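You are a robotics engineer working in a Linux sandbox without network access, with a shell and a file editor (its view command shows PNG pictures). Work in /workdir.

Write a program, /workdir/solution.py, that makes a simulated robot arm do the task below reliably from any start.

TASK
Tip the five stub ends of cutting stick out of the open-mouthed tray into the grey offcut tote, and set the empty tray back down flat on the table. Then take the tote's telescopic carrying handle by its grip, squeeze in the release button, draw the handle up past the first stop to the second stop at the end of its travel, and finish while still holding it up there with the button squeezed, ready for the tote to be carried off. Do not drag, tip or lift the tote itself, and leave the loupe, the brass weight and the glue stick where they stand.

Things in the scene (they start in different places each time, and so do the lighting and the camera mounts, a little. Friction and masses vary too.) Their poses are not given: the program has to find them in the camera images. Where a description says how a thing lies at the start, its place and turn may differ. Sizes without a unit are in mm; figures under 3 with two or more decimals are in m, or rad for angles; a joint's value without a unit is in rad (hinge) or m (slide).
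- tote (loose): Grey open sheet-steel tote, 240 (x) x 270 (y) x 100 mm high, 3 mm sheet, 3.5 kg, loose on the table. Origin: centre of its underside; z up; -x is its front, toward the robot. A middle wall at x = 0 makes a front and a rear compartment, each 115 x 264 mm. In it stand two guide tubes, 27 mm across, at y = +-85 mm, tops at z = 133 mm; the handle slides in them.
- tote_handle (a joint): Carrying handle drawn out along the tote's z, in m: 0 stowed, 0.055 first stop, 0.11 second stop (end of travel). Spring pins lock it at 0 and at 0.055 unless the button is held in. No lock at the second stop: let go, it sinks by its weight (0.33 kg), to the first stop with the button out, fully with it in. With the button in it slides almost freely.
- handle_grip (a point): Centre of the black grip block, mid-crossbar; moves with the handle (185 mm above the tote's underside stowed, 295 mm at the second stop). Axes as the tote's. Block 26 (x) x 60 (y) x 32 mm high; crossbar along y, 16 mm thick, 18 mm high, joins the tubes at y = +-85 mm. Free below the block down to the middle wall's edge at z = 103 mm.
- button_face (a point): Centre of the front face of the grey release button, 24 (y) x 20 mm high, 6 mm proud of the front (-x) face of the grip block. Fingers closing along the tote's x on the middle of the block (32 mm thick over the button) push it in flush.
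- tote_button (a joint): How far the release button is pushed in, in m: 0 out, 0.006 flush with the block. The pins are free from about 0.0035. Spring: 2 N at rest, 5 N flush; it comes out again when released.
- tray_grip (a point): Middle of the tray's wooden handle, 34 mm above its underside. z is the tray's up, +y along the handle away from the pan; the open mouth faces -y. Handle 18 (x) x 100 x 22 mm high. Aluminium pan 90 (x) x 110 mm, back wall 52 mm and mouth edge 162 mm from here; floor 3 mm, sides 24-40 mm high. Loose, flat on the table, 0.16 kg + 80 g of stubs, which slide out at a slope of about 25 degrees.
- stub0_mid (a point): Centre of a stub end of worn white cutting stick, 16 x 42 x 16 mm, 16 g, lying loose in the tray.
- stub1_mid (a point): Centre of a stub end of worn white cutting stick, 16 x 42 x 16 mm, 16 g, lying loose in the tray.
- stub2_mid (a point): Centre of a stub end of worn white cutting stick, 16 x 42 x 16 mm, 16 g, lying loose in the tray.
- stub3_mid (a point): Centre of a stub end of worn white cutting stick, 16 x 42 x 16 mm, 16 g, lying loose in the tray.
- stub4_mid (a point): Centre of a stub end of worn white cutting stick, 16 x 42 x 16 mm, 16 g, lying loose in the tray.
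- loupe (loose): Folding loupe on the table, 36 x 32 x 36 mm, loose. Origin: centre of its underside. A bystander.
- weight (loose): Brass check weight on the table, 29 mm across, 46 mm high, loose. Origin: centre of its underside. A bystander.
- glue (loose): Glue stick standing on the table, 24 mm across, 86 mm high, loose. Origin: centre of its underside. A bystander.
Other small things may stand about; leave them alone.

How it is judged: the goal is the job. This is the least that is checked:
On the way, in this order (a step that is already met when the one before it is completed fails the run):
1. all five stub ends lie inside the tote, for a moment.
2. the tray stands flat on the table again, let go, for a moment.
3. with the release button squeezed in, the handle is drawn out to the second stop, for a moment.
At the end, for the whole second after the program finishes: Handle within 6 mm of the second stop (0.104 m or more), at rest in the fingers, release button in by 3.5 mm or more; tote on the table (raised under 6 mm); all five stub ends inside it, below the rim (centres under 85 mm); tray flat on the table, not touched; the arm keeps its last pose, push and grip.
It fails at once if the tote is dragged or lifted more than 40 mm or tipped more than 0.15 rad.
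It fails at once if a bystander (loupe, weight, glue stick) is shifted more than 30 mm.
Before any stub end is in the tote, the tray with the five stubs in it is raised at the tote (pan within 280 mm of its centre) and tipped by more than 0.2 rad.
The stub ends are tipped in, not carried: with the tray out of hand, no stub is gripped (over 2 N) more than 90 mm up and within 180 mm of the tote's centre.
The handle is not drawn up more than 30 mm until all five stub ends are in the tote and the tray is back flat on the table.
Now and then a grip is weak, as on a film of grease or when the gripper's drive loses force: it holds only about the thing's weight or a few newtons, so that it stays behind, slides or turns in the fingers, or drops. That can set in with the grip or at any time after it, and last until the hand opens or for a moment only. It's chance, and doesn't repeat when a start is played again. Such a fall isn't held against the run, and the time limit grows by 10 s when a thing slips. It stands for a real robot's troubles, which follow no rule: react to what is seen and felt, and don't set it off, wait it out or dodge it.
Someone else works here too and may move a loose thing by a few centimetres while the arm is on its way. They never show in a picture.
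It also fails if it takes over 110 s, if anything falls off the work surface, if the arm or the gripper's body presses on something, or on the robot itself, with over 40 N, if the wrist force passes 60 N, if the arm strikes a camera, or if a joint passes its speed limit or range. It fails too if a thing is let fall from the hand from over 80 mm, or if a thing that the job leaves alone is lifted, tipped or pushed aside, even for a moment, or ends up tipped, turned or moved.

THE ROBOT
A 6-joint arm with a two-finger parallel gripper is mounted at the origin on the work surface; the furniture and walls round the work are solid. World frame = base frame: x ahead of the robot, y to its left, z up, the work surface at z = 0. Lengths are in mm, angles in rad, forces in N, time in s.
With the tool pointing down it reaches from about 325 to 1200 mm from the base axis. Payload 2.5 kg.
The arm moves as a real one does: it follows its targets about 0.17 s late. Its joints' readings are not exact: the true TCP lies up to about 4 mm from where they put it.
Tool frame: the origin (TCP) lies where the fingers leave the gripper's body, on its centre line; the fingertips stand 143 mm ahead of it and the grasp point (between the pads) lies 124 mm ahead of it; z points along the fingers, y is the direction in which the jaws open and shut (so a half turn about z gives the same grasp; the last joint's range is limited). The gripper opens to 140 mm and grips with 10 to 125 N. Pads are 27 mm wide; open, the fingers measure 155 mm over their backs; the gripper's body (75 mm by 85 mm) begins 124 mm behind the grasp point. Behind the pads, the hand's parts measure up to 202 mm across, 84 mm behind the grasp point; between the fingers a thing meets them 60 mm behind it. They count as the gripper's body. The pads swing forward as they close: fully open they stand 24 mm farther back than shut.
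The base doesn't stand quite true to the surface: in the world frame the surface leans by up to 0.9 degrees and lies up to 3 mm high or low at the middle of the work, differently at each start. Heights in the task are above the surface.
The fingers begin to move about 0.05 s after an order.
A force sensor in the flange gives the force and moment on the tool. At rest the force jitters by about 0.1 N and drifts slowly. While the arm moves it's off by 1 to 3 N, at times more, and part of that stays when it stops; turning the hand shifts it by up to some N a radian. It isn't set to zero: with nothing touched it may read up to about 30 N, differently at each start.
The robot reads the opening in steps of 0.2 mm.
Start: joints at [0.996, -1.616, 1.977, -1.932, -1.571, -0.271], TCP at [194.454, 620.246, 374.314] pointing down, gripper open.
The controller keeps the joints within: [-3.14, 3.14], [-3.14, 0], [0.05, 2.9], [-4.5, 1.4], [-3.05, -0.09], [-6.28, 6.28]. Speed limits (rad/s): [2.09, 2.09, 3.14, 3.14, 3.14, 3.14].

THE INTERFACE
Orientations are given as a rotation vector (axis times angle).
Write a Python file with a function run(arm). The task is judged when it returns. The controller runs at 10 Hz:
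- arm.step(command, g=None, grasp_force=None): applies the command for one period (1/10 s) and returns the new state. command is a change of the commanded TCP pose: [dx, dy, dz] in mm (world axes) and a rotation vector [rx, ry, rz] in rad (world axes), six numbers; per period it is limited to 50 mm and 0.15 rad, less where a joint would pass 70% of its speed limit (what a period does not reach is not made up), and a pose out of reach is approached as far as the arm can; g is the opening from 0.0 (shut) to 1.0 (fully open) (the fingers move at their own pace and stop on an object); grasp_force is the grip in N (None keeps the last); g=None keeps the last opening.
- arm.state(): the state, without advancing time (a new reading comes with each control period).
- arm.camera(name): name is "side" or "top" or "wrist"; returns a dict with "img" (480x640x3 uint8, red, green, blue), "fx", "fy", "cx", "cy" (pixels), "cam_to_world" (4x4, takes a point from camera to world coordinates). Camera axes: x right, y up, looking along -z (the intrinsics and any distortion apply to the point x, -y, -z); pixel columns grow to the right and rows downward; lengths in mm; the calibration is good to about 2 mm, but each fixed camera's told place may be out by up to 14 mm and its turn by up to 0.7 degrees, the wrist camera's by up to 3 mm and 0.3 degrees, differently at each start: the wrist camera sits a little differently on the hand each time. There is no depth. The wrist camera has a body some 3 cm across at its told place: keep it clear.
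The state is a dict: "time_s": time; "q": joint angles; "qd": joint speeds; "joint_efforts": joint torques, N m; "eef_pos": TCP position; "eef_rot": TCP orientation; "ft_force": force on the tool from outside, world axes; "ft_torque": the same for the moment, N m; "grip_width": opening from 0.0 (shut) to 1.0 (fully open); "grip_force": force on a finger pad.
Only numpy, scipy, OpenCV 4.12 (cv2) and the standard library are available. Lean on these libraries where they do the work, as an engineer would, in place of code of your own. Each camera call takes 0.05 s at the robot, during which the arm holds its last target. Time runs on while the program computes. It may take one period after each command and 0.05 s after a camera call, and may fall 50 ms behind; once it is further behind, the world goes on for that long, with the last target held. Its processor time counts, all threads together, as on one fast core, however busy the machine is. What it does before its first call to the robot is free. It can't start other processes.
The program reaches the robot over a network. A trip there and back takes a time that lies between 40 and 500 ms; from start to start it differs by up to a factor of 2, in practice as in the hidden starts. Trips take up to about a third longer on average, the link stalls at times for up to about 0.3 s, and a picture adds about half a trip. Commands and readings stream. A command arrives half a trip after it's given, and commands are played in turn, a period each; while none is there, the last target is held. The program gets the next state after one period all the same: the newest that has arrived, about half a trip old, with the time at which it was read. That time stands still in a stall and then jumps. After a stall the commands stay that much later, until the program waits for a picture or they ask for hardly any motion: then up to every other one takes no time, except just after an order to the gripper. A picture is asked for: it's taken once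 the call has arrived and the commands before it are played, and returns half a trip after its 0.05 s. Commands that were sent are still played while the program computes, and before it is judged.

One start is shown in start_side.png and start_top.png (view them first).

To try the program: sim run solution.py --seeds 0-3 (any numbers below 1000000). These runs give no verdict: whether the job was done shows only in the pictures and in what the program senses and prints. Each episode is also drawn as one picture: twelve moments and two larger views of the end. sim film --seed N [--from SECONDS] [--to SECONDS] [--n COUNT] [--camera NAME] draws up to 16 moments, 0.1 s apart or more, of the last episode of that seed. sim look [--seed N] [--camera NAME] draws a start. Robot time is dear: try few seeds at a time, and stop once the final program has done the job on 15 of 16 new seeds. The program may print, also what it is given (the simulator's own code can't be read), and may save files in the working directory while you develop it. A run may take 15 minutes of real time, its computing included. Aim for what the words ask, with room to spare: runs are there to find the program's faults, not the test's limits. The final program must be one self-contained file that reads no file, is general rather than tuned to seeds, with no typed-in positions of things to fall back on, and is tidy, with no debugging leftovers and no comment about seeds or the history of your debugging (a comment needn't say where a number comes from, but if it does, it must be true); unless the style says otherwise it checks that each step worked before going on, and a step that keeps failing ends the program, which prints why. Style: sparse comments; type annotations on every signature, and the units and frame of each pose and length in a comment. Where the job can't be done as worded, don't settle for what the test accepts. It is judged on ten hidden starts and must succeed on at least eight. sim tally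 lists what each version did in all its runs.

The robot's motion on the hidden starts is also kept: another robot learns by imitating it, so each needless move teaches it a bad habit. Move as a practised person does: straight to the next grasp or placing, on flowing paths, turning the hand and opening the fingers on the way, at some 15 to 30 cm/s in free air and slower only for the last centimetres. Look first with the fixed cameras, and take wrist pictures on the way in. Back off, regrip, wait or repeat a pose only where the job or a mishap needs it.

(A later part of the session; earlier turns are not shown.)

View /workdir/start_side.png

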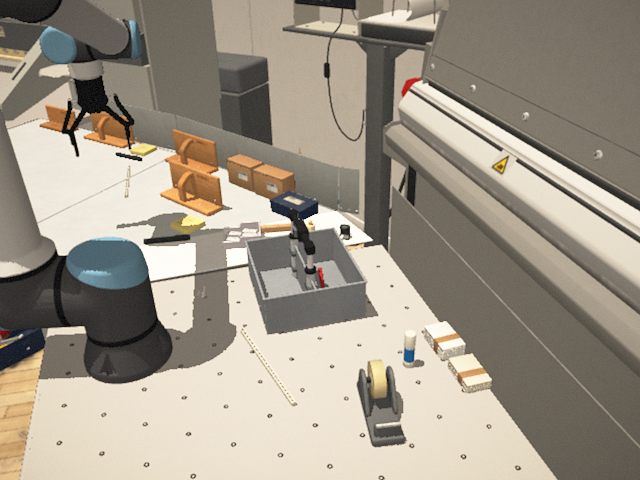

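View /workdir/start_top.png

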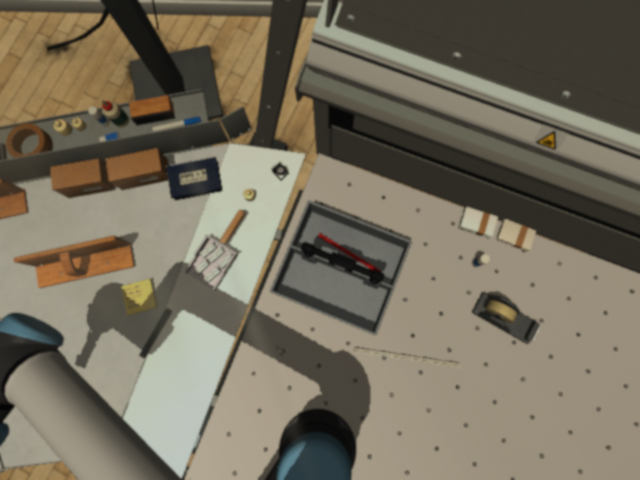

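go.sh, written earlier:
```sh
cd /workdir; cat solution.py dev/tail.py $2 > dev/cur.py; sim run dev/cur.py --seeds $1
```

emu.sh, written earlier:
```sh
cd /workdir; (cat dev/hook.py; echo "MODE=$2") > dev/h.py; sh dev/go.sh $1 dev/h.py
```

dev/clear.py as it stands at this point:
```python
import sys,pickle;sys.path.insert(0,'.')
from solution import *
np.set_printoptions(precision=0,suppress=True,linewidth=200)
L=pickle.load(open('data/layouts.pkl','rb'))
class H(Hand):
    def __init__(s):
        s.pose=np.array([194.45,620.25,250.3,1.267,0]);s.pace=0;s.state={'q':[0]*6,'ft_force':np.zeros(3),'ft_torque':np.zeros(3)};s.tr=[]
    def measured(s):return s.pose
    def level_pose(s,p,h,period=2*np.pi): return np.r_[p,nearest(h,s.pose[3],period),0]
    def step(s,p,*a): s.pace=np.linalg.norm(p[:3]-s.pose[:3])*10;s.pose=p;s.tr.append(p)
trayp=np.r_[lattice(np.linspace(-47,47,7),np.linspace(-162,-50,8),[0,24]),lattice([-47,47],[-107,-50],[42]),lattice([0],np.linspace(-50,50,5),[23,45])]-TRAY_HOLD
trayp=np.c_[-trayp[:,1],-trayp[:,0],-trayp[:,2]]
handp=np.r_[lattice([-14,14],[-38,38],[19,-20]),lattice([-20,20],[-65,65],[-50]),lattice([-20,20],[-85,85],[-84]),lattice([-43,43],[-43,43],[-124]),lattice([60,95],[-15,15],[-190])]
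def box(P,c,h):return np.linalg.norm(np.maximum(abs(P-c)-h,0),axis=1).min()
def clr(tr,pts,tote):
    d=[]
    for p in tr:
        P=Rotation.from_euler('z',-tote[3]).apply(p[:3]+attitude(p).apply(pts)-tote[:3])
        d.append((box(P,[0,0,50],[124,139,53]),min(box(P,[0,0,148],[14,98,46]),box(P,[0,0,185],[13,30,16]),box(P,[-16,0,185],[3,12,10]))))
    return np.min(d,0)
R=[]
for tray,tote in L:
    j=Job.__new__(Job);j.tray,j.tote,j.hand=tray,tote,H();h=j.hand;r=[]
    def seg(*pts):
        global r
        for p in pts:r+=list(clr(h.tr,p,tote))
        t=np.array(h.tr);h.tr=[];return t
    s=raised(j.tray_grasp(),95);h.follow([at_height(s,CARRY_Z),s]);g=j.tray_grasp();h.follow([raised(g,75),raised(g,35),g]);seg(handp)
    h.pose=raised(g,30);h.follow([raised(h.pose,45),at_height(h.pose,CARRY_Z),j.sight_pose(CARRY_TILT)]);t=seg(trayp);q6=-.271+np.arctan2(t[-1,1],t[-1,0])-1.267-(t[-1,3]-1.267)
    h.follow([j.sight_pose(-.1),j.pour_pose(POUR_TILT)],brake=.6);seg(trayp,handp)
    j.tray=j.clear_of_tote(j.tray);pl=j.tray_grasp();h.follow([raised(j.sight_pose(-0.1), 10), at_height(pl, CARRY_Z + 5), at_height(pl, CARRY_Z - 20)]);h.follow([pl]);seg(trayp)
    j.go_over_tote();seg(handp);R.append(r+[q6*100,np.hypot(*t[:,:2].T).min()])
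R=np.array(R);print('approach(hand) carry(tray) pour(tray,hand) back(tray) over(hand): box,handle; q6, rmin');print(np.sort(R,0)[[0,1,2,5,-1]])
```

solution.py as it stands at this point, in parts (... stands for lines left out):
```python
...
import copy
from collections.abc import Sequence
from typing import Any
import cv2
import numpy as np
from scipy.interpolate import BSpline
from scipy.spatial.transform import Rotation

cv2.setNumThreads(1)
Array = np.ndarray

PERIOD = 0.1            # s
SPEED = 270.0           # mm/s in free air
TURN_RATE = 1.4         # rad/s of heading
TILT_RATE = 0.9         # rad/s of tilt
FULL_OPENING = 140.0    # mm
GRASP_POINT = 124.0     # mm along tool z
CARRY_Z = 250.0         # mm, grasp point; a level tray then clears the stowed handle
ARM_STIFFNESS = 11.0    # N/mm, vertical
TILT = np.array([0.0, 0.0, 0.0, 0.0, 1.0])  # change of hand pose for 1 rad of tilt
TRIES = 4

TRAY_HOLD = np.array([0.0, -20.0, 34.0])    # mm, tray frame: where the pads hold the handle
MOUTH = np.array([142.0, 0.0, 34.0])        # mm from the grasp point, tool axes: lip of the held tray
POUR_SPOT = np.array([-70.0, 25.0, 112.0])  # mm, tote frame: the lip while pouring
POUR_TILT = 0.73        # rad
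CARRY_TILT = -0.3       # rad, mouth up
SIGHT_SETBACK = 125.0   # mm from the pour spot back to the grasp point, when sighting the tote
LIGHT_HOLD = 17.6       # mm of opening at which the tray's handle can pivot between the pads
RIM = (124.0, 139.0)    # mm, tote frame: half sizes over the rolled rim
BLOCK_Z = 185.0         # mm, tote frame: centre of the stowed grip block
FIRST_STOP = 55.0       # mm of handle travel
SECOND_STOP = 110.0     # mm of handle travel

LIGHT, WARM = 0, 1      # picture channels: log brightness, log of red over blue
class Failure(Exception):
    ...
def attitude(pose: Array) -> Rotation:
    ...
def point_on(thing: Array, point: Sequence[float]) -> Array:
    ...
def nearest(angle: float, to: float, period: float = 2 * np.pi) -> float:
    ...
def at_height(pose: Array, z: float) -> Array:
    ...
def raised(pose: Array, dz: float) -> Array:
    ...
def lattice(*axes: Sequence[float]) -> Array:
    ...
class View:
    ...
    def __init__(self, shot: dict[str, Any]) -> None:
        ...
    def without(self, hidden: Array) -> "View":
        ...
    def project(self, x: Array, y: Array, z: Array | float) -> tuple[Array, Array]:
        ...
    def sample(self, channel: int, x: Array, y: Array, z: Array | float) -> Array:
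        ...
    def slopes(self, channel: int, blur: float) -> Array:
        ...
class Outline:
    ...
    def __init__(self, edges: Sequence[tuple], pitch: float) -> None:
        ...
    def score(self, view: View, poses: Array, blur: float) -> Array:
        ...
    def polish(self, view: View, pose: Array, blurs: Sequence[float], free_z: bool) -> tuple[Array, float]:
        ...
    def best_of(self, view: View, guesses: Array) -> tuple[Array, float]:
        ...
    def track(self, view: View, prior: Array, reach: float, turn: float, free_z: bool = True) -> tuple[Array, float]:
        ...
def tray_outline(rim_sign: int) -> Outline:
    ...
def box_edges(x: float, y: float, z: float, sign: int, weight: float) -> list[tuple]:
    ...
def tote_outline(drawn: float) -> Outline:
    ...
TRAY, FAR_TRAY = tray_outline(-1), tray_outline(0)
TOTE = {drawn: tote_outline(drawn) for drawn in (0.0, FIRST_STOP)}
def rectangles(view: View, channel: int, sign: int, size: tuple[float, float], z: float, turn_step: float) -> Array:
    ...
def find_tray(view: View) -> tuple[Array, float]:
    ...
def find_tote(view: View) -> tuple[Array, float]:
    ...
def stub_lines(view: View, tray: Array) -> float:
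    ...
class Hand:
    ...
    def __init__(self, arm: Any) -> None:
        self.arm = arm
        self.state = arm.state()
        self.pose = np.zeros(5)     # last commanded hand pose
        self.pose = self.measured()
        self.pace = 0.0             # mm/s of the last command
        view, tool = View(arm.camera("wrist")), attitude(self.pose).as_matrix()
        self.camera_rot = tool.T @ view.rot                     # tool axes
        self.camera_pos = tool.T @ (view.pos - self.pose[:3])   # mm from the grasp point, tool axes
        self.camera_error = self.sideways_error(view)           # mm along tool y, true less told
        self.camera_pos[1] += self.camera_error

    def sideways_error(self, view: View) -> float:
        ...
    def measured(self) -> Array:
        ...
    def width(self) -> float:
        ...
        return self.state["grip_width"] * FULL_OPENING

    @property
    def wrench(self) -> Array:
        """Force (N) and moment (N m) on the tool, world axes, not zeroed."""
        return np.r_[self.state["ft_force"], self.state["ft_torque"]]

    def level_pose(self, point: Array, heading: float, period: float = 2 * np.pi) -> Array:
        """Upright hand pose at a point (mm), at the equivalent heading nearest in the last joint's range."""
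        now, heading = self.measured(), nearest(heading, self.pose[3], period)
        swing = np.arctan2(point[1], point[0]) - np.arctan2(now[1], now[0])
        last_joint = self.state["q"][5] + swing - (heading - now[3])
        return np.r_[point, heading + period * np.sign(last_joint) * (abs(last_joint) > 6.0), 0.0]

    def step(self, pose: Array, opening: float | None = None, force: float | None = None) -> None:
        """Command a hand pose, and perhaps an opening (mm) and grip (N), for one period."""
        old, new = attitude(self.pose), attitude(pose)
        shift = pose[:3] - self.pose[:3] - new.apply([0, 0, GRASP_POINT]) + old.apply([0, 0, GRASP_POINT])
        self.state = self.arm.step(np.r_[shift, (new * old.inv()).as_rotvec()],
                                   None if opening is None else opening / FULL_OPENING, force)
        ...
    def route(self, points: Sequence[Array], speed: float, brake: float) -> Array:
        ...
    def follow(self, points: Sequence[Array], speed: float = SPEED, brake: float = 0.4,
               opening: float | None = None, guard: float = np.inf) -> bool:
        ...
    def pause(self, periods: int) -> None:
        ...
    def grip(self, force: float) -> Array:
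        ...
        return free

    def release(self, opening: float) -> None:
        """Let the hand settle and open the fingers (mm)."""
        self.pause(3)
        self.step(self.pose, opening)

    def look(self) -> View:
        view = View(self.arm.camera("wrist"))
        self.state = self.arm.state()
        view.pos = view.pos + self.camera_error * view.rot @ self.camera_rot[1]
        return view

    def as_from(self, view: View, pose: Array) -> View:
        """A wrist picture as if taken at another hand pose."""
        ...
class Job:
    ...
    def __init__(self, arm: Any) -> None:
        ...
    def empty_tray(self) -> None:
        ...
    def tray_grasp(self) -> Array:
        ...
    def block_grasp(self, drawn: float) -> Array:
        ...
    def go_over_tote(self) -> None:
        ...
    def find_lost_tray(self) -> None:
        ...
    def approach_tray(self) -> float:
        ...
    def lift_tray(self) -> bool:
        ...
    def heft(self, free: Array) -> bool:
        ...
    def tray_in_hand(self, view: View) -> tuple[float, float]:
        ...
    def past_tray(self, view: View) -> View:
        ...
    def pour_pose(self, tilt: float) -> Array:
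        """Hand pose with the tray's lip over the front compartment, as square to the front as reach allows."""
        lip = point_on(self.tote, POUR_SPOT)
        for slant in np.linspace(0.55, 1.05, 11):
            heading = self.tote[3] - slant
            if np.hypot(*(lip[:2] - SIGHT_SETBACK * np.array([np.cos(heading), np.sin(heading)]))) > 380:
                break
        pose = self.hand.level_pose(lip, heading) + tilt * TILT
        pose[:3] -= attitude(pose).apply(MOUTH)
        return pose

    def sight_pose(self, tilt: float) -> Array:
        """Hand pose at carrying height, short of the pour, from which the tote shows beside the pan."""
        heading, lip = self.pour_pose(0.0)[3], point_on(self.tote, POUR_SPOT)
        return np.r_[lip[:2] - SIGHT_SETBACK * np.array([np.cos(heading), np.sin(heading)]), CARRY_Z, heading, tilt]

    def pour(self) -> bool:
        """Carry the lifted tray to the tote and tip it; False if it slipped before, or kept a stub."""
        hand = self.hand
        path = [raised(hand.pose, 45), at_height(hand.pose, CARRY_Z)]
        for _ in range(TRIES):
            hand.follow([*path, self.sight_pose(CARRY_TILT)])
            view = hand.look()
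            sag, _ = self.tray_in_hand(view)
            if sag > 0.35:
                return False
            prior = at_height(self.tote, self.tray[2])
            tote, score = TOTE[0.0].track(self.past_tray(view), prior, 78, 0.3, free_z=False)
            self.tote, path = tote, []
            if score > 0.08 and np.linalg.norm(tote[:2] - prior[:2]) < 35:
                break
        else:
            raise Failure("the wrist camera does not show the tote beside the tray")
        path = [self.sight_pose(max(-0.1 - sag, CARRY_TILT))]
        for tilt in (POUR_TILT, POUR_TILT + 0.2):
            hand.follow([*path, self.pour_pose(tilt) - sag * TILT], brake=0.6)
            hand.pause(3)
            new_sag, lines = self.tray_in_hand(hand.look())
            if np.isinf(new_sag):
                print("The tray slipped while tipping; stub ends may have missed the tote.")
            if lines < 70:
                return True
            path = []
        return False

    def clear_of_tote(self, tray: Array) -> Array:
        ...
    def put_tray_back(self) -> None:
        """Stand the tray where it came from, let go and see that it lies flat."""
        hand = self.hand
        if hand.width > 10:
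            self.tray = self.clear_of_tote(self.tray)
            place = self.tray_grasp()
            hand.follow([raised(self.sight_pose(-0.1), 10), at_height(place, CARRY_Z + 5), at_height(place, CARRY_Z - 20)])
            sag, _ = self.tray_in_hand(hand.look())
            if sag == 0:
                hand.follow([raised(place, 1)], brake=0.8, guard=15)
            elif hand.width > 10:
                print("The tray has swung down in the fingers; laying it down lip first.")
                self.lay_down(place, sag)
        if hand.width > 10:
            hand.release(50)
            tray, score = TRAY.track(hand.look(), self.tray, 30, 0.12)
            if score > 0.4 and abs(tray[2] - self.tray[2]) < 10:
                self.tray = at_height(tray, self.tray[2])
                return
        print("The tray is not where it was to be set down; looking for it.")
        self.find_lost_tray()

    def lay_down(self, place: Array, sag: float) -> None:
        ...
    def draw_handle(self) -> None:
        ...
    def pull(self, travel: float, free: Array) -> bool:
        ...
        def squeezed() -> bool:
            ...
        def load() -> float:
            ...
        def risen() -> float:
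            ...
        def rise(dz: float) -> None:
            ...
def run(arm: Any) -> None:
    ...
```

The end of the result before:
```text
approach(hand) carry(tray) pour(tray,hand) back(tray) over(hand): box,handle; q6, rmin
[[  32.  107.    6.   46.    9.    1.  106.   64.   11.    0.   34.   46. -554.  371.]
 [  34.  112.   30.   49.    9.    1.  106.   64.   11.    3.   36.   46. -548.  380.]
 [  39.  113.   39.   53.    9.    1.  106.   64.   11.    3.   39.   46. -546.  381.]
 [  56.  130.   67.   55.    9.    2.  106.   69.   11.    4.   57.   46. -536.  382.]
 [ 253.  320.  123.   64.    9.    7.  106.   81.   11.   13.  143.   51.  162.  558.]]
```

```bash
cd /workdir; python3 - <<'E'
s=open('solution.py').read()
def rep(a,b):
    global s
    assert s.count(a)==1,a
    s=s.replace(a,b)
rep("SIGHT_SETBACK = 125.0","SIGHT_SETBACK = 135.0")
rep("[-70.0, 25.0, 112.0]","[-72.0, 30.0, 114.0]")
rep('''        path = [self.sight_pose(max(-0.1 - sag, CARRY_TILT))]
''','''        path = [self.sight_pose(tilt - sag, setback) for tilt, setback in ((-0.1, SIGHT_SETBACK + 5), (0.3, SIGHT_SETBACK))]
''')
rep('''    def sight_pose(self, tilt: float) -> Array:''','''    def sight_pose(self, tilt: float, setback: float = SIGHT_SETBACK) -> Array:''')
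rep("return np.r_[lip[:2] - SIGHT_SETBACK *","return np.r_[lip[:2] - setback *")
s=s.replace('''        path = [self.sight_pose(tilt - sag, setback) for tilt, setback in ((-0.1, SIGHT_SETBACK + 5), (0.3, SIGHT_SETBACK))]
''','''        path = [self.sight_pose(-0.1 - sag), self.sight_pose(0.35 - sag)]
''').replace("def sight_pose(self, tilt: float, setback: float = SIGHT_SETBACK)","def sight_pose(self, tilt: float)").replace("lip[:2] - setback *","lip[:2] - SIGHT_SETBACK *")
rep("hand.follow([raised(self.sight_pose(-0.1), 10), at_height(place, CARRY_Z + 5), at_height(place, CARRY_Z - 20)])",
"""path = [raised(self.sight_pose(-0.1), 15), at_height(place, CARRY_Z + 10), at_height(place, CARRY_Z - 20)]
            hand.follow([raised(self.sight_pose(0.35), 5), *path] if hand.pose[4] > 0 else path)""")
open('solution.py','w').write(s)
c=open('dev/clear.py').read()
c=c.replace("box(P,[0,0,148],[14,98,46])","box(P,[0,0,185],[8,98,9]),box(P,[0,85,148],[14,14,48]),box(P,[0,-85,148],[14,14,48])")
c=c.replace("[j.sight_pose(-.1),j.pour","[j.sight_pose(-.1),j.sight_pose(.35),j.pour")
c=c.replace("[raised(j.sight_pose(-0.1), 10), at_height(pl, CARRY_Z + 5)","[raised(j.sight_pose(.35),5),raised(j.sight_pose(-0.1), 15), at_height(pl, CARRY_Z + 10)")
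open('dev/clear.py','w').write(c)
E
python3 dev/clear.py
```

```text
approach(hand) carry(tray) pour(tray,hand) back(tray) over(hand): box,handle; q6, rmin
[[  32.  106.    6.   48.   11.   20.  108.   65.   13.   20.   34.   46. -550.  373.]
 [  34.  111.   30.   50.   11.   20.  108.   65.   13.   20.   36.   46. -544.  380.]
 [  39.  112.   39.   54.   11.   20.  108.   65.   13.   20.   39.   46. -540.  381.]
 [  56.  129.   67.   55.   11.   22.  108.   70.   13.   22.   57.   46. -526.  382.]
 [ 253.  319.  124.   68.   11.   24.  108.   82.   13.   24.  143.   51.  165.  565.]]
```

```bash
cd /workdir; sh dev/emu.sh 2 "('pic',5,20,5,17.9)"; sh dev/emu.sh 4 "('pic',5,12,999,17.9)"; sh dev/emu.sh 1 "('close',1,24,5,17.9)"; sh dev/emu.sh 3 "('close',2,15,999,29)";  sh dev/emu.sh 5 "('close',2,9,999,29)"; sh dev/emu.sh 7 "('close',1,14,4,24)"
cat > dev/moved.py <<'E'

_ft,_fo=find_tray,find_tote
def find_tray(v):
    p,s=_ft(v);return p+[-30,35,0,.2],s
def find_tote(v):
    p,s=_fo(v);return p+[-35,-30,0,-.15],s
E
sh dev/go.sh 8-9 dev/moved.py
```

```text
seed 2: ran (28.17 s, 0.34 s of it while the program computed)
  peaks (forces smoothed over 0.04 s; joint_speed as a share of its limit): {'wrist_N': 24.4, 'joint_speed': 0.39}
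  printed:
    HOOK weak
    The tray has swung down in the fingers; laying it down lip first.
    Done: tray emptied and set down, handle held at the second stop.
    saved 23
seed 2 drawn, picture: /workdir/pics/film_27_2.png
1 run
seed 4: ran (26.97 s, 0.31 s of it while the program computed)
  peaks (forces smoothed over 0.04 s; joint_speed as a share of its limit): {'wrist_N': 15.82, 'joint_speed': 0.44}
  printed:
    HOOK weak
    The tray has swung down in the fingers; laying it down lip first.
    Done: tray emptied and set down, handle held at the second stop.
    saved 24
seed 4 drawn, picture: /workdir/pics/film_28_4.png
1 run
seed 1: ran (17.07 s, 0.28 s of it while the program computed)
  peaks (forces smoothed over 0.04 s; joint_speed as a share of its limit): {'wrist_N': 39.1, 'joint_speed': 0.51}
  printed:
    HOOK weak
    The tray has swung down in the fingers; laying it down lip first.
    The tray is not where it was to be set down; looking for it.
    Stopped: the tray is not to be seen lying flat on the table.
    saved 25
seed 1 drawn, picture: /workdir/pics/film_29_1.png
1 run
seed 3: stopped at 27.50 s: the force at the wrist passed 60 N (27.5 s, 0.33 s of it while the program computed)
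  peaks (forces smoothed over 0.04 s; joint_speed as a share of its limit): {'wrist_N': 69.95, 'joint_speed': 0.7}
  printed:
    saved 26
seed 3 drawn, picture: /workdir/pics/film_30_3.png
1 run
seed 5: ran (28.89 s, 0.39 s of it while the program computed)
  peaks (forces smoothed over 0.04 s; joint_speed as a share of its limit): {'wrist_N': 21.48, 'joint_speed': 0.5}
  printed:
    HOOK weak
    The handle is not held at the second stop; gripping it again.
    Done: tray emptied and set down, handle held at the second stop.
    saved 27
seed 5 drawn, picture: /workdir/pics/film_31_5.png
1 run
seed 7: ran (33.72 s, 0.35 s of it while the program computed)
  peaks (forces smoothed over 0.04 s; joint_speed as a share of its limit): {'wrist_N': 13.68, 'joint_speed': 0.4}
  printed:
    HOOK weak
    The tray is not where it was to be set down; looking for it.
    The tray is not emptied yet; taking it again.
    Done: tray emptied and set down, handle held at the second stop.
    saved 28
seed 7 drawn, picture: /workdir/pics/film_32_7.png
1 run
seed 8: ran (26.87 s, 0.33 s of it while the program computed)
  peaks (forces smoothed over 0.04 s; joint_speed as a share of its limit): {'wrist_N': 13.73, 'joint_speed': 0.46}
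  printed:
    Done: tray emptied and set down, handle held at the second stop.
    saved 29
seed 9: ran (39.22 s, 0.51 s of it while the program computed)
  peaks (forces smoothed over 0.04 s; joint_speed as a share of its limit): {'wrist_N': 32.41, 'joint_speed': 0.7}
  printed:
    The handle is not held at the second stop; gripping it again.
    The handle is not held at the second stop; gripping it again.
    The handle is not held at the second stop; gripping it again.
    The handle is not held at the second stop; gripping it again.
    Stopped: the handle could not be drawn to the second stop.
    saved 30
seed 8 drawn, picture: /workdir/pics/film_34_8.png
seed 9 drawn, picture: /workdir/pics/film_34_9.png
2 run
```

```bash
cd /workdir; python3 - <<'E'
import pickle,numpy as np
from scipy.spatial.transform import Rotation as R
np.set_printoptions(precision=2,suppress=True,linewidth=200)
lim=np.array([2.09,2.09,3.14,3.14,3.14,3.14])
for k in (26,30):
    log,pics=pickle.load(open('data/run_%03d.pkl'%k,'rb'))
    print(k,[(p[3],round(p[2]['time_s'],1)) for p in pics])
    p=pics[0][2]['eef_pos'].copy()
    for i,(c,g,f,s) in enumerate(log):
        p+=c[:3]
        if (abs(s['qd'])/lim).max()>.45 or np.linalg.norm(c[3:])>.145 or np.linalg.norm(c[:3])>40: print(i,'%.1f'%s['time_s'],c,s['qd']/lim,s['q'])
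        if any(i+1==q[3] for q in pics): print(' pic',i,p-[q for q in pics if q[3]==i+1][0][2]['eef_pos'])
E
```

View /workdir/pics/film_30_3.png

```text
26 [(0, 0.3), (0, 0.8), (28, 4.2), (72, 9.2), (92, 11.8), (179, 21.2), (196, 23.4), (221, 26.4)]
8 1.8 [ 13.94 -15.58  -1.01  -0.    -0.     0.12] [-0.16 -0.07  0.04  0.   -0.   -0.47] [ 0.9  -1.67  2.02 -1.93 -1.57 -0.71]
10 2.0 [ 13.93 -15.57  -1.43  -0.    -0.     0.12] [-0.16 -0.07  0.04  0.    0.   -0.47] [ 0.84 -1.69  2.05 -1.93 -1.57 -0.98]
11 2.1 [ 13.93 -15.56  -1.68  -0.    -0.     0.12] [-0.17 -0.06  0.04  0.    0.   -0.48] [ 0.8  -1.71  2.06 -1.93 -1.57 -1.13]
14 2.4 [ 13.9  -15.54  -2.61  -0.    -0.     0.12] [-0.17 -0.05  0.03 -0.   -0.   -0.47] [ 0.71 -1.73  2.09 -1.93 -1.57 -1.51]
15 2.5 [ 13.88 -15.52  -3.02  -0.    -0.     0.12] [-0.18 -0.04  0.03 -0.    0.   -0.49] [ 0.67 -1.74  2.1  -1.93 -1.57 -1.69]
16 2.6 [ 13.86 -15.5   -3.5   -0.    -0.     0.12] [-0.18 -0.03  0.03 -0.01 -0.   -0.5 ] [ 0.63 -1.75  2.11 -1.93 -1.57 -1.86]
17 2.7 [ 13.84 -15.46  -4.06  -0.    -0.     0.12] [-0.18 -0.03  0.03 -0.01  0.   -0.5 ] [ 0.59 -1.76  2.12 -1.93 -1.57 -2.02]
18 2.8 [ 13.79 -15.42  -4.75   0.    -0.     0.12] [-0.18 -0.02  0.02 -0.01 -0.   -0.5 ] [ 0.55 -1.76  2.13 -1.94 -1.57 -2.19]
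19 2.9 [ 13.73 -15.35  -5.61   0.    -0.     0.12] [-0.18 -0.01  0.02 -0.02  0.   -0.5 ] [ 0.51 -1.77  2.13 -1.94 -1.57 -2.34]
20 3.0 [ 13.64 -15.24  -6.73   0.    -0.     0.12] [-0.18 -0.    0.02 -0.02  0.   -0.5 ] [ 0.48 -1.77  2.14 -1.94 -1.57 -2.47]
21 3.1 [ 13.47 -15.06  -8.24   0.    -0.     0.12] [-0.18  0.01  0.02 -0.02 -0.   -0.49] [ 0.44 -1.77  2.15 -1.95 -1.57 -2.63]
22 3.2 [ 13.16 -14.71 -10.43   0.    -0.     0.11] [-0.18  0.02  0.02 -0.03 -0.   -0.49] [ 0.4  -1.76  2.15 -1.96 -1.57 -2.82]
23 3.3 [ 12.42 -13.89 -13.89   0.    -0.     0.11] [-0.17  0.03  0.02 -0.04  0.   -0.49] [ 0.36 -1.76  2.16 -1.97 -1.57 -2.98]
24 3.4 [  9.25 -10.33 -16.76   0.    -0.     0.08] [-0.17  0.04  0.02 -0.04 -0.   -0.48] [ 0.33 -1.75  2.16 -1.98 -1.57 -3.11]
25 3.5 [  4.27  -4.77 -15.22   0.    -0.     0.04] [-0.17  0.05  0.02 -0.05 -0.   -0.47] [ 0.29 -1.74  2.17 -2.   -1.57 -3.26]
26 3.6 [  1.1   -1.23 -10.22   0.    -0.     0.01] [-0.16  0.07  0.02 -0.07  0.   -0.46] [ 0.26 -1.73  2.18 -2.02 -1.57 -3.43]
 pic 27 [ 0.36 -0.27 -1.85]
 pic 71 [-1.52 -1.83  0.14]
 pic 91 [ 0.05 -0.05  0.08]
104 13.1 [-3.43 10.83  1.14 -0.    0.01 -0.14] [-0.22 -0.47  0.11  0.01  0.08  0.34] [-1.1  -2.32  2.46 -1.35 -1.   -5.32]
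105 13.2 [-2.   11.03  1.14 -0.    0.01 -0.14] [-0.19 -0.49  0.09  0.01  0.06  0.38] [-1.15 -2.43  2.5  -1.34 -0.97 -5.2 ]
106 13.3 [-0.57 11.03  1.14 -0.    0.01 -0.14] [-0.14 -0.47  0.07 -0.    0.04  0.4 ] [-1.19 -2.54  2.52 -1.34 -0.96 -5.07]
108 13.5 [ 2.15 10.41  1.14  0.    0.01 -0.14] [ 0.05 -0.37  0.06 -0.13 -0.01  0.53] [-1.21 -2.71  2.56 -1.37 -0.94 -4.79]
109 13.6 [ 3.4   9.83  1.14  0.    0.01 -0.14] [ 0.17 -0.29  0.06 -0.23 -0.05  0.61] [-1.2  -2.77  2.58 -1.41 -0.95 -4.66]
110 13.7 [ 4.53  9.08  1.14  0.    0.01 -0.14] [ 0.38 -0.09  0.07 -0.37 -0.14  0.67] [-1.13 -2.81  2.6  -1.52 -0.99 -4.42]
111 13.8 [ 5.53  8.19  1.14  0.01  0.01 -0.14] [ 0.49  0.04  0.06 -0.43 -0.2   0.69] [-1.05 -2.82  2.62 -1.63 -1.03 -4.24]
112 13.9 [ 6.37  7.17  1.14  0.01  0.01 -0.14] [ 0.6   0.2   0.05 -0.45 -0.28  0.69] [-0.92 -2.79  2.64 -1.79 -1.12 -3.98]
113 14.0 [ 7.05  6.06  1.14  0.01  0.01 -0.14] [ 0.64  0.27  0.03 -0.44 -0.33  0.7 ] [-0.82 -2.75  2.65 -1.9  -1.19 -3.82]
114 14.1 [ 7.56  4.88  1.14  0.01  0.01 -0.14] [ 0.66  0.32  0.02 -0.4  -0.36  0.7 ] [-0.73 -2.71  2.65 -1.98 -1.26 -3.67]
115 14.2 [ 7.88  3.65  1.14  0.01  0.   -0.14] [ 0.65  0.39 -0.03 -0.28 -0.4   0.7 ] [-0.51 -2.59  2.65 -2.16 -1.46 -3.32]
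116 14.3 [ 8.01  2.41  1.14  0.01  0.   -0.14] [ 0.6   0.4  -0.05 -0.19 -0.4   0.7 ] [-0.4  -2.52  2.64 -2.22 -1.56 -3.14]
117 14.4 [ 7.96  1.18  1.15  0.01  0.   -0.14] [ 0.48  0.37 -0.08 -0.05 -0.35  0.67] [-0.26 -2.42  2.61 -2.27 -1.71 -2.87]
118 14.5 [ 7.73 -0.    1.15  0.01  0.   -0.14] [ 0.37  0.34 -0.1   0.04 -0.28  0.64] [-0.17 -2.34  2.59 -2.27 -1.81 -2.66]
119 14.6 [ 7.33 -1.13  1.15  0.01 -0.   -0.14] [ 0.27  0.3  -0.11  0.11 -0.22  0.61] [-0.11 -2.28  2.56 -2.24 -1.88 -2.48]
120 14.7 [ 6.78 -2.16  1.15  0.01 -0.   -0.14] [ 0.18  0.26 -0.11  0.16 -0.15  0.58] [-0.06 -2.22  2.52 -2.2  -1.95 -2.28]
121 14.8 [ 6.09 -3.09  1.15  0.01 -0.   -0.14] [ 0.11  0.23 -0.12  0.19 -0.11  0.55] [-0.03 -2.17  2.49 -2.15 -1.98 -2.12]
122 14.9 [ 5.28 -3.88  1.16  0.01 -0.01 -0.14] [ 0.06  0.21 -0.12  0.2  -0.06  0.52] [-0.01 -2.13  2.45 -2.08 -2.01 -1.95]
123 14.9 [ 4.37 -4.54  1.16  0.01 -0.01 -0.14] [ 0.05  0.2  -0.12  0.2  -0.05  0.52] [-0.01 -2.12  2.44 -2.07 -2.01 -1.92]
124 14.9 [ 3.39 -5.03  1.17  0.01 -0.01 -0.14] [ 0.05  0.2  -0.12  0.2  -0.05  0.52] [-0.01 -2.12  2.44 -2.07 -2.01 -1.92]
 pic 178 [ 6.04 20.67  4.05]
 pic 195 [ 5.75 20.38  4.75]
 pic 220 [ 5.35 16.85  4.73]
30 [(0, 0.2), (0, 0.5), (26, 3.6), (72, 8.7), (92, 11.2), (177, 20.1), (194, 22.2), (223, 25.4), (250, 28.6), (276, 31.6), (303, 34.7)]
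7 1.4 [ 13.41 -14.46  -1.01   0.     0.     0.12] [-0.14 -0.07  0.04  0.    0.   -0.45] [ 0.92 -1.65  2.01 -1.93 -1.57 -0.64]
8 1.6 [ 13.4  -14.46  -1.25   0.     0.     0.12] [-0.15 -0.07  0.04  0.   -0.   -0.48] [ 0.89 -1.67  2.03 -1.93 -1.57 -0.79]
9 1.6 [ 13.4  -14.45  -1.51   0.     0.     0.12] [-0.16 -0.06  0.04  0.   -0.   -0.49] [ 0.86 -1.68  2.04 -1.93 -1.57 -0.94]
10 1.8 [ 13.4  -14.45  -1.8    0.     0.     0.12] [-0.16 -0.06  0.04  0.    0.   -0.5 ] [ 0.82 -1.69  2.05 -1.93 -1.57 -1.09]
11 1.9 [ 13.39 -14.44  -2.12   0.     0.     0.12] [-0.16 -0.05  0.04 -0.    0.   -0.5 ] [ 0.79 -1.71  2.06 -1.93 -1.57 -1.25]
12 2.0 [ 13.38 -14.43  -2.5    0.     0.     0.12] [-0.17 -0.05  0.03 -0.    0.   -0.5 ] [ 0.75 -1.72  2.08 -1.93 -1.57 -1.42]
13 2.0 [ 13.37 -14.41  -2.93   0.     0.     0.12] [-0.17 -0.04  0.03 -0.01  0.   -0.5 ] [ 0.72 -1.72  2.08 -1.93 -1.57 -1.55]
14 2.1 [ 13.35 -14.39  -3.43   0.     0.     0.12] [-0.17 -0.04  0.03 -0.01 -0.   -0.5 ] [ 0.69 -1.73  2.09 -1.93 -1.57 -1.71]
15 2.2 [ 13.32 -14.37  -4.03   0.     0.     0.12] [-0.17 -0.03  0.03 -0.01 -0.   -0.5 ] [ 0.65 -1.74  2.1  -1.94 -1.57 -1.87]
16 2.4 [ 13.28 -14.33  -4.76   0.     0.     0.12] [-0.17 -0.02  0.03 -0.01  0.   -0.5 ] [ 0.61 -1.74  2.11 -1.94 -1.57 -2.04]
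17 2.4 [ 13.23 -14.26  -5.68  -0.     0.     0.12] [-0.17 -0.02  0.03 -0.02  0.   -0.5 ] [ 0.58 -1.75  2.12 -1.94 -1.57 -2.19]
18 2.5 [ 13.13 -14.16  -6.87  -0.     0.     0.12] [-0.17 -0.01  0.03 -0.02  0.   -0.5 ] [ 0.55 -1.75  2.13 -1.95 -1.57 -2.34]
19 2.6 [ 12.97 -13.99  -8.5   -0.     0.     0.12] [-0.17  0.    0.03 -0.03 -0.   -0.5 ] [ 0.51 -1.75  2.14 -1.96 -1.57 -2.5 ]
20 2.8 [ 12.66 -13.65 -10.87  -0.     0.     0.12] [-0.17  0.01  0.02 -0.04  0.   -0.49] [ 0.47 -1.75  2.15 -1.97 -1.57 -2.68]
21 2.8 [ 11.89 -12.82 -14.59  -0.     0.     0.11] [-0.16  0.02  0.03 -0.04  0.   -0.49] [ 0.44 -1.75  2.15 -1.98 -1.57 -2.8 ]
22 3.0 [  8.63  -9.31 -17.49  -0.     0.     0.08] [-0.16  0.04  0.03 -0.05 -0.   -0.48] [ 0.4  -1.74  2.16 -2.   -1.57 -2.98]
23 3.0 [  3.82  -4.12 -15.48  -0.     0.     0.04] [-0.15  0.05  0.03 -0.07  0.   -0.47] [ 0.37 -1.73  2.17 -2.01 -1.57 -3.13]
 pic 25 [ 0.35 -0.25 -2.06]
70 8.2 [-5.08 -9.43 -0.31 -0.01 -0.    0.04] [-0.21 -0.19  0.09 -0.07 -0.06 -0.45] [-0.14 -2.04  2.3  -1.85 -1.8  -4.79]
 pic 71 [-1.28 -2.62  0.2 ]
 pic 91 [ 0.04 -0.04  0.08]
107 12.8 [ 0.35 10.78  1.12 -0.    0.01 -0.14] [-0.12 -0.45  0.09 -0.04  0.04  0.43] [-1.32 -2.45  2.51 -1.42 -0.97 -5.07]
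108 12.9 [ 1.68 10.44  1.12  0.    0.01 -0.14] [-0.05 -0.43  0.08 -0.09  0.01  0.5 ] [-1.34 -2.55  2.54 -1.44 -0.96 -4.91]
109 13.0 [ 2.94  9.93  1.12  0.    0.01 -0.14] [ 0.07 -0.38  0.08 -0.17 -0.03  0.59] [-1.33 -2.63  2.56 -1.48 -0.96 -4.74]
110 13.1 [ 4.09  9.24  1.12  0.    0.01 -0.14] [ 0.24 -0.23  0.07 -0.28 -0.1   0.66] [-1.3  -2.7   2.59 -1.56 -0.98 -4.52]
111 13.2 [ 5.11  8.41  1.12  0.    0.01 -0.14] [ 0.35 -0.11  0.07 -0.35 -0.15  0.68] [-1.25 -2.73  2.6  -1.63 -1.01 -4.36]
112 13.3 [ 6.    7.45  1.12  0.01  0.01 -0.14] [ 0.48  0.06  0.05 -0.4  -0.23  0.69] [-1.16 -2.74  2.62 -1.76 -1.07 -4.13]
113 13.3 [ 6.72  6.39  1.12  0.01  0.01 -0.14] [ 0.56  0.16  0.04 -0.41 -0.29  0.69] [-1.07 -2.72  2.63 -1.87 -1.14 -3.95]
114 13.5 [ 7.28  5.25  1.12  0.01  0.01 -0.14] [ 0.63  0.28  0.01 -0.37 -0.36  0.7 ] [-0.91 -2.66  2.64 -2.02 -1.27 -3.67]
115 13.6 [ 7.66  4.06  1.12  0.01  0.   -0.14] [ 0.64  0.34 -0.01 -0.3  -0.4   0.7 ] [-0.78 -2.59  2.64 -2.13 -1.39 -3.45]
116 13.6 [ 7.86  2.85  1.12  0.01  0.   -0.14] [ 0.63  0.35 -0.03 -0.26 -0.4   0.7 ] [-0.71 -2.56  2.64 -2.18 -1.45 -3.34]
117 13.8 [ 7.88  1.63  1.12  0.01  0.   -0.14] [ 0.54  0.36 -0.07 -0.1  -0.38  0.68] [-0.53 -2.44  2.62 -2.26 -1.64 -3.01]
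118 13.9 [ 7.72  0.45  1.13  0.01  0.   -0.14] [ 0.44  0.34 -0.08 -0.01 -0.33  0.66] [-0.44 -2.38  2.6  -2.28 -1.74 -2.82]
119 14.0 [ 7.4  -0.68  1.13  0.01 -0.   -0.14] [ 0.34  0.31 -0.1   0.07 -0.27  0.63] [-0.36 -2.31  2.57 -2.27 -1.82 -2.63]
120 14.1 [ 6.91 -1.74  1.13  0.01 -0.   -0.14] [ 0.24  0.27 -0.11  0.14 -0.19  0.59] [-0.29 -2.24  2.53 -2.23 -1.91 -2.41]
121 14.2 [ 6.29 -2.69  1.13  0.01 -0.   -0.14] [ 0.16  0.24 -0.11  0.18 -0.13  0.56] [-0.25 -2.19  2.5  -2.17 -1.96 -2.22]
122 14.2 [ 5.54 -3.53  1.14  0.01 -0.01 -0.14] [ 0.11  0.22 -0.12  0.2  -0.1   0.55] [-0.23 -2.16  2.47 -2.13 -1.98 -2.11]
123 14.4 [ 4.69 -4.23  1.14  0.01 -0.01 -0.14] [ 0.04  0.19 -0.12  0.21 -0.04  0.51] [-0.21 -2.1   2.42 -2.05 -2.01 -1.89]
124 14.5 [ 3.75 -4.78  1.15  0.01 -0.01 -0.14] [-0.    0.17 -0.11  0.21 -0.01  0.48] [-0.21 -2.06  2.39 -1.98 -2.02 -1.73]
125 14.6 [ 2.76 -5.18  1.15  0.01 -0.01 -0.14] [-0.03  0.15 -0.11  0.2   0.02  0.46] [-0.21 -2.03  2.35 -1.92 -2.02 -1.58]
 pic 176 [ 5.86 13.73  0.92]
 pic 193 [ 5.42 12.59  3.24]
 pic 222 [5.23 8.35 3.17]
 pic 249 [ 5.28 12.72  5.46]
 pic 275 [ 5.26 12.74  6.24]
 pic 302 [ 5.27 12.74  5.96]
```

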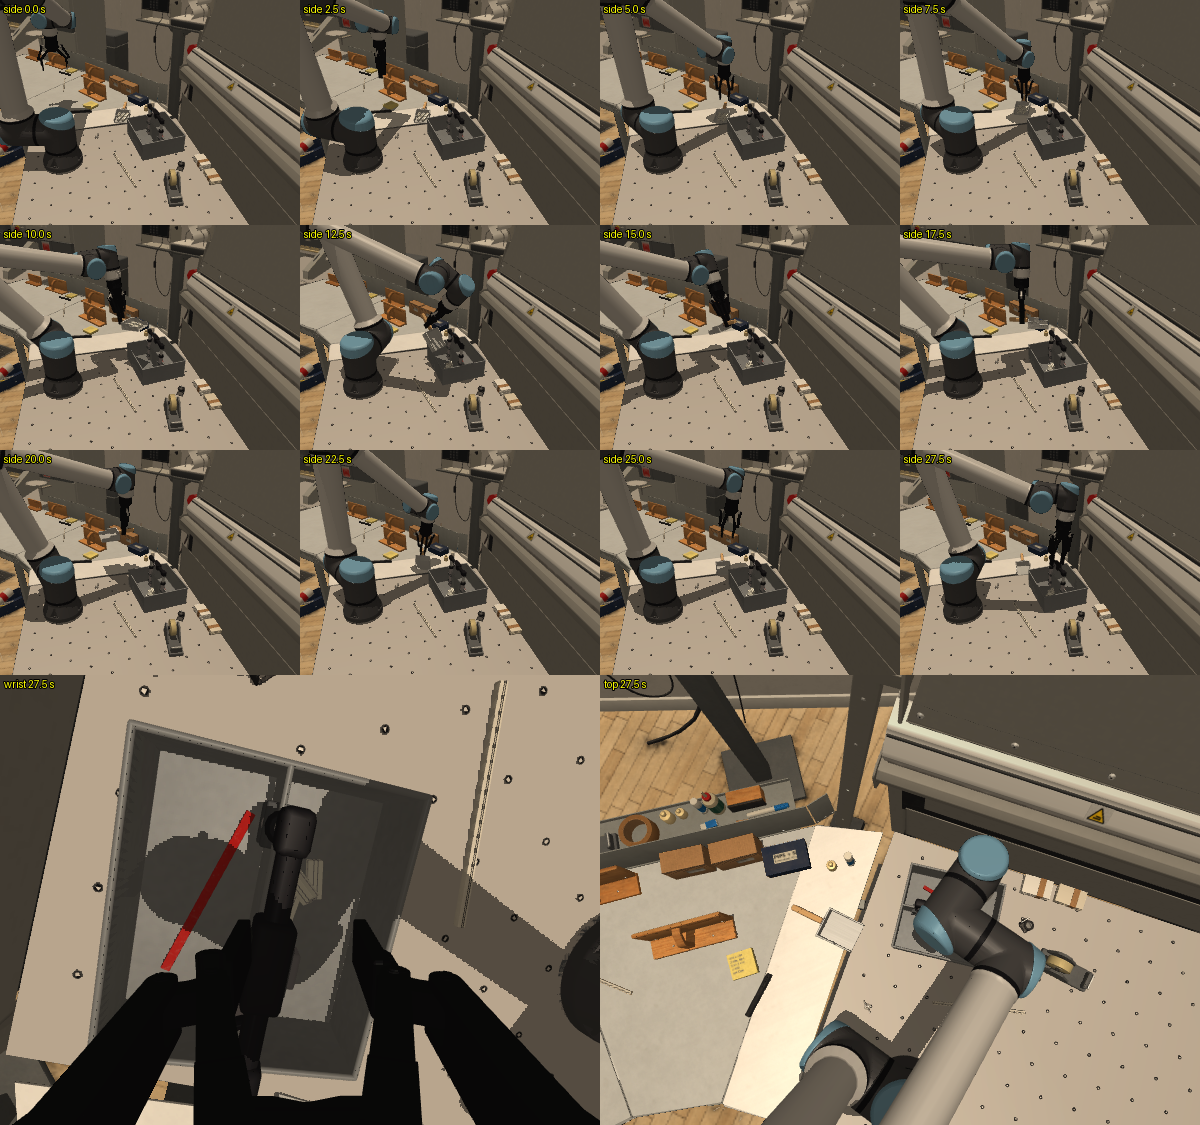

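```bash
cd /workdir; python3 - <<'E'
s=open('solution.py').read()
def rep(a,b):
    global s
    assert s.count(a)==1,a
    s=s.replace(a,b)
def between(a,b,new):
    global s
    i=s.index(a);j=s.index(b,i) if b else len(s);s=s[:i]+new+s[j:]
between("    def level_pose(","    def step(",'''    def level_pose(self, point: Array, heading: float, period: float = 2 * np.pi) -> Array:
        """Upright hand pose at a point (mm), at the equivalent heading that takes the least turn."""
        heading = nearest(heading, self.pose[3], period)
        if abs(heading - self.mid_heading) > TURN_ROOM:
            heading -= period * np.sign(heading - self.mid_heading)
        return np.r_[point, heading, 0.0]

''')
rep('''        self.pace = 0.0             # mm/s of the last command
''','''        self.pace = 0.0             # mm/s of the last command
        q = self.state["q"]
        self.mid_heading = self.pose[3] + q[5] - q[0]   # heading with the first and last joints at zero
''')
rep("FULL_OPENING = ","TURN_ROOM = 5.2         # rad of heading each way, which keeps the last joint in range when pouring\nFULL_OPENING = ")
rep('''        self.state = self.arm.state()
        view.pos =''','''        self.state = self.arm.state()
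        if np.abs(self.state["qd"]).max() < 0.015 and np.linalg.norm((self.measured() - self.pose)[:3]) > 4:
            self.pose = self.measured()     # the controller cut a command short
        view.pos =''')
rep('''    def look(self) -> View:
''','''    def look(self) -> View:
        """A wrist picture, with the camera's place corrected."""
''')
open('solution.py','w').write(s)
E
cat > dev/ik.py <<'E'
import sys,pickle;sys.path.insert(0,'.')
from solution import *
np.set_printoptions(precision=2,suppress=True,linewidth=200)
def fk(q):
    T=np.diag([-1.,-1,1,1]);J=[]
    for th,d,a,al in zip(q,[181,0,0,174,120,217.4+124],[0,-613,-571,0,0,0],[np.pi/2,0,0,np.pi/2,-np.pi/2,0]):
        J.append((T[:3,2],T[:3,3]));c,s,ca,sa=np.cos(th),np.sin(th),np.cos(al),np.sin(al)
        T=T@np.array([[c,-s*ca,s*sa,a*c],[s,c*ca,-c*sa,a*s],[0,sa,ca,d],[0,0,0,1]])
    return T[:3,3],T[:3,:3]@np.array([[0,1,0],[-1,0,0],[0,0,1.]]),np.array([np.r_[np.cross(z,T[:3,3]-o),z] for z,o in J]).T
q0=np.array([0.996,-1.6163,1.9774,-1.9319,-1.5708,-0.271])
class H(Hand):
    def __init__(s):
        p,R,_=fk(q0);s.pose=np.r_[p,np.arctan2(R[1,0],R[0,0]),0];assert abs(s.pose[3]-1.267)<.01
        s.pace=0;s.state={'ft_force':np.zeros(3),'ft_torque':np.zeros(3)};s.q=[q0];s.mid_heading=s.pose[3]+q0[5]-q0[0];s.turn=0;s.c=0
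    def step(s,p,*a):
        q=s.q[-1].copy();A=attitude(p)
        for _ in range(3):
            x,R,J=fk(q);q+=np.linalg.solve(J,np.r_[p[:3]-x,Rotation.from_matrix(A.as_matrix()@R.T).as_rotvec()])
        s.c=max(s.c,(A*attitude(s.pose).inv()).magnitude());s.turn+=abs(p[3]-s.pose[3]);s.pace=np.linalg.norm(p[:3]-s.pose[:3])*10;s.pose=p;s.q.append(q)
rng=np.random.default_rng(0);R=[];Q=[]
for _ in range(150):
    tray=np.r_[rng.uniform(290,650),rng.uniform(150,400),0,rng.uniform(-1.57,4.71)];tote=np.r_[rng.uniform(410,590),rng.uniform(-240,-10),0,rng.uniform(-1.45,0)]
    if np.hypot(*tray[:2])<400: continue
    j=Job.__new__(Job);j.tray,j.tote,j.hand=tray,tote,H();h=j.hand
    s=raised(j.tray_grasp(),95);h.follow([at_height(s,CARRY_Z),s]);g=j.tray_grasp();h.follow([raised(g,75),raised(g,35),g]);t0=h.turn
    h.follow([raised(h.pose,45),at_height(h.pose,CARRY_Z),j.sight_pose(CARRY_TILT)]);t1=h.turn
    j.tote=tote+rng.uniform(-1,1,4)*[20,20,0,.03]
    h.follow([j.sight_pose(-.1),j.sight_pose(.35),j.pour_pose(POUR_TILT)],brake=.6);t2=h.turn
    pl=j.tray_grasp();h.follow([raised(j.sight_pose(.35),5),raised(j.sight_pose(-0.1), 15), at_height(pl, CARRY_Z + 10), at_height(pl, CARRY_Z - 20)]);h.follow([pl]);t3=h.turn
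    j.go_over_tote();q=np.array(h.q);Q+=[q.min(0),q.max(0)]
    R.append([(abs(np.diff(q,axis=0))*10/[2.09,2.09,3.14,3.14,3.14,3.14]).max(),h.c,t0,t1-t0,t2-t1,t3-t2,h.turn-t3])
print(np.sort(R,0)[[0,-20,-10,-5,-3,-2,-1]]);print(np.min(Q,0),np.max(Q,0))
E
python3 dev/ik.py
```

```text
[[0.31 0.09 0.02 0.01 0.   0.01 0.  ]
 [0.58 0.14 2.48 2.73 0.03 2.65 1.4 ]
 [0.61 0.14 2.8  3.03 0.06 2.85 1.47]
 [0.62 0.14 2.99 3.91 0.12 3.   1.51]
 [0.63 0.14 3.04 4.11 0.14 3.05 1.55]
 [0.66 0.14 3.07 4.61 0.14 3.05 1.56]
 [0.67 0.14 3.09 4.68 0.15 3.08 1.57]]
[-1.05 -2.5   1.78 -2.39 -1.87 -6.02] [ 1.   -1.22  2.64 -1.18 -0.85  4.35]
```

```bash
cd /workdir; python3 - <<'E'
s=open('solution.py').read()
def rep(a,b):
    global s
    assert s.count(a)==1,a
    s=s.replace(a,b)
rep("        if abs(heading - self.mid_heading) > TURN_ROOM:","        if self.room_at(heading) < 0 and abs(heading - self.pose[3]) > 0.5:")
rep("    def level_pose(",'''    def room_at(self, heading: float) -> float:
        """How much farther (rad) the hand may be wound, from the nearest equivalent of a heading."""
        return TURN_ROOM - abs(nearest(heading, self.pose[3]) - self.mid_heading)

    def level_pose(''')
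rep('''            if np.hypot(*(lip[:2] - SIGHT_SETBACK * np.array([np.cos(heading), np.sin(heading)]))) > 380:
''','''            from_base = np.hypot(*(lip[:2] - SIGHT_SETBACK * np.array([np.cos(heading), np.sin(heading)])))
            if from_base > 380 and self.hand.room_at(heading) > 0.15:
''')
rep("TURN_RATE = 1.4 ","TURN_RATE = 1.3 ")
rep("SPEED = 270.0","SPEED = 260.0")
open('solution.py','w').write(s)
E
python3 dev/ik.py; python3 dev/clear.py
```

```text
[[0.3  0.09 0.02 0.01 0.   0.01 0.  ]
 [0.55 0.13 2.48 2.66 0.03 2.65 1.4 ]
 [0.57 0.13 2.8  2.84 0.05 2.85 1.47]
 [0.59 0.13 2.99 3.03 0.1  3.   1.51]
 [0.64 0.13 3.04 3.08 0.13 3.05 1.55]
 [0.64 0.13 3.07 3.08 0.14 3.05 1.56]
 [0.65 0.13 3.09 3.45 0.15 3.08 1.57]]
[-1.05 -2.5   1.78 -2.39 -1.87 -6.02] [ 1.   -1.22  2.64 -1.18 -0.85  4.35]
Traceback (most recent call last):
  File "/workdir/dev/clear.py", line 29, in <module>
    h.pose=raised(g,30);h.follow([raised(h.pose,45),at_height(h.pose,CARRY_Z),j.sight_pose(CARRY_TILT)]);t=seg(trayp);q6=-.271+np.arctan2(t[-1,1],t[-1,0])-1.267-(t[-1,3]-1.267)
                                                                              ~~~~~~~~~~~~^^^^^^^^^^^^
  File "/workdir/solution.py", line 515, in sight_pose
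    heading, lip = self.pour_pose(0.0)[3], point_on(self.tote, POUR_SPOT)
                   ~~~~~~~~~~~~~~^^^^^
  File "/workdir/solution.py", line 507, in pour_pose
    if from_base > 380 and self.hand.room_at(heading) > 0.15:
                           ~~~~~~~~~~~~~~~~~^^^^^^^^^
  File "/workdir/solution.py", line 299, in room_at
    return TURN_ROOM - abs(nearest(heading, self.pose[3]) - self.mid_heading)
                                                            ^^^^^^^^^^^^^^^^
AttributeError: 'H' object has no attribute 'mid_heading'
```

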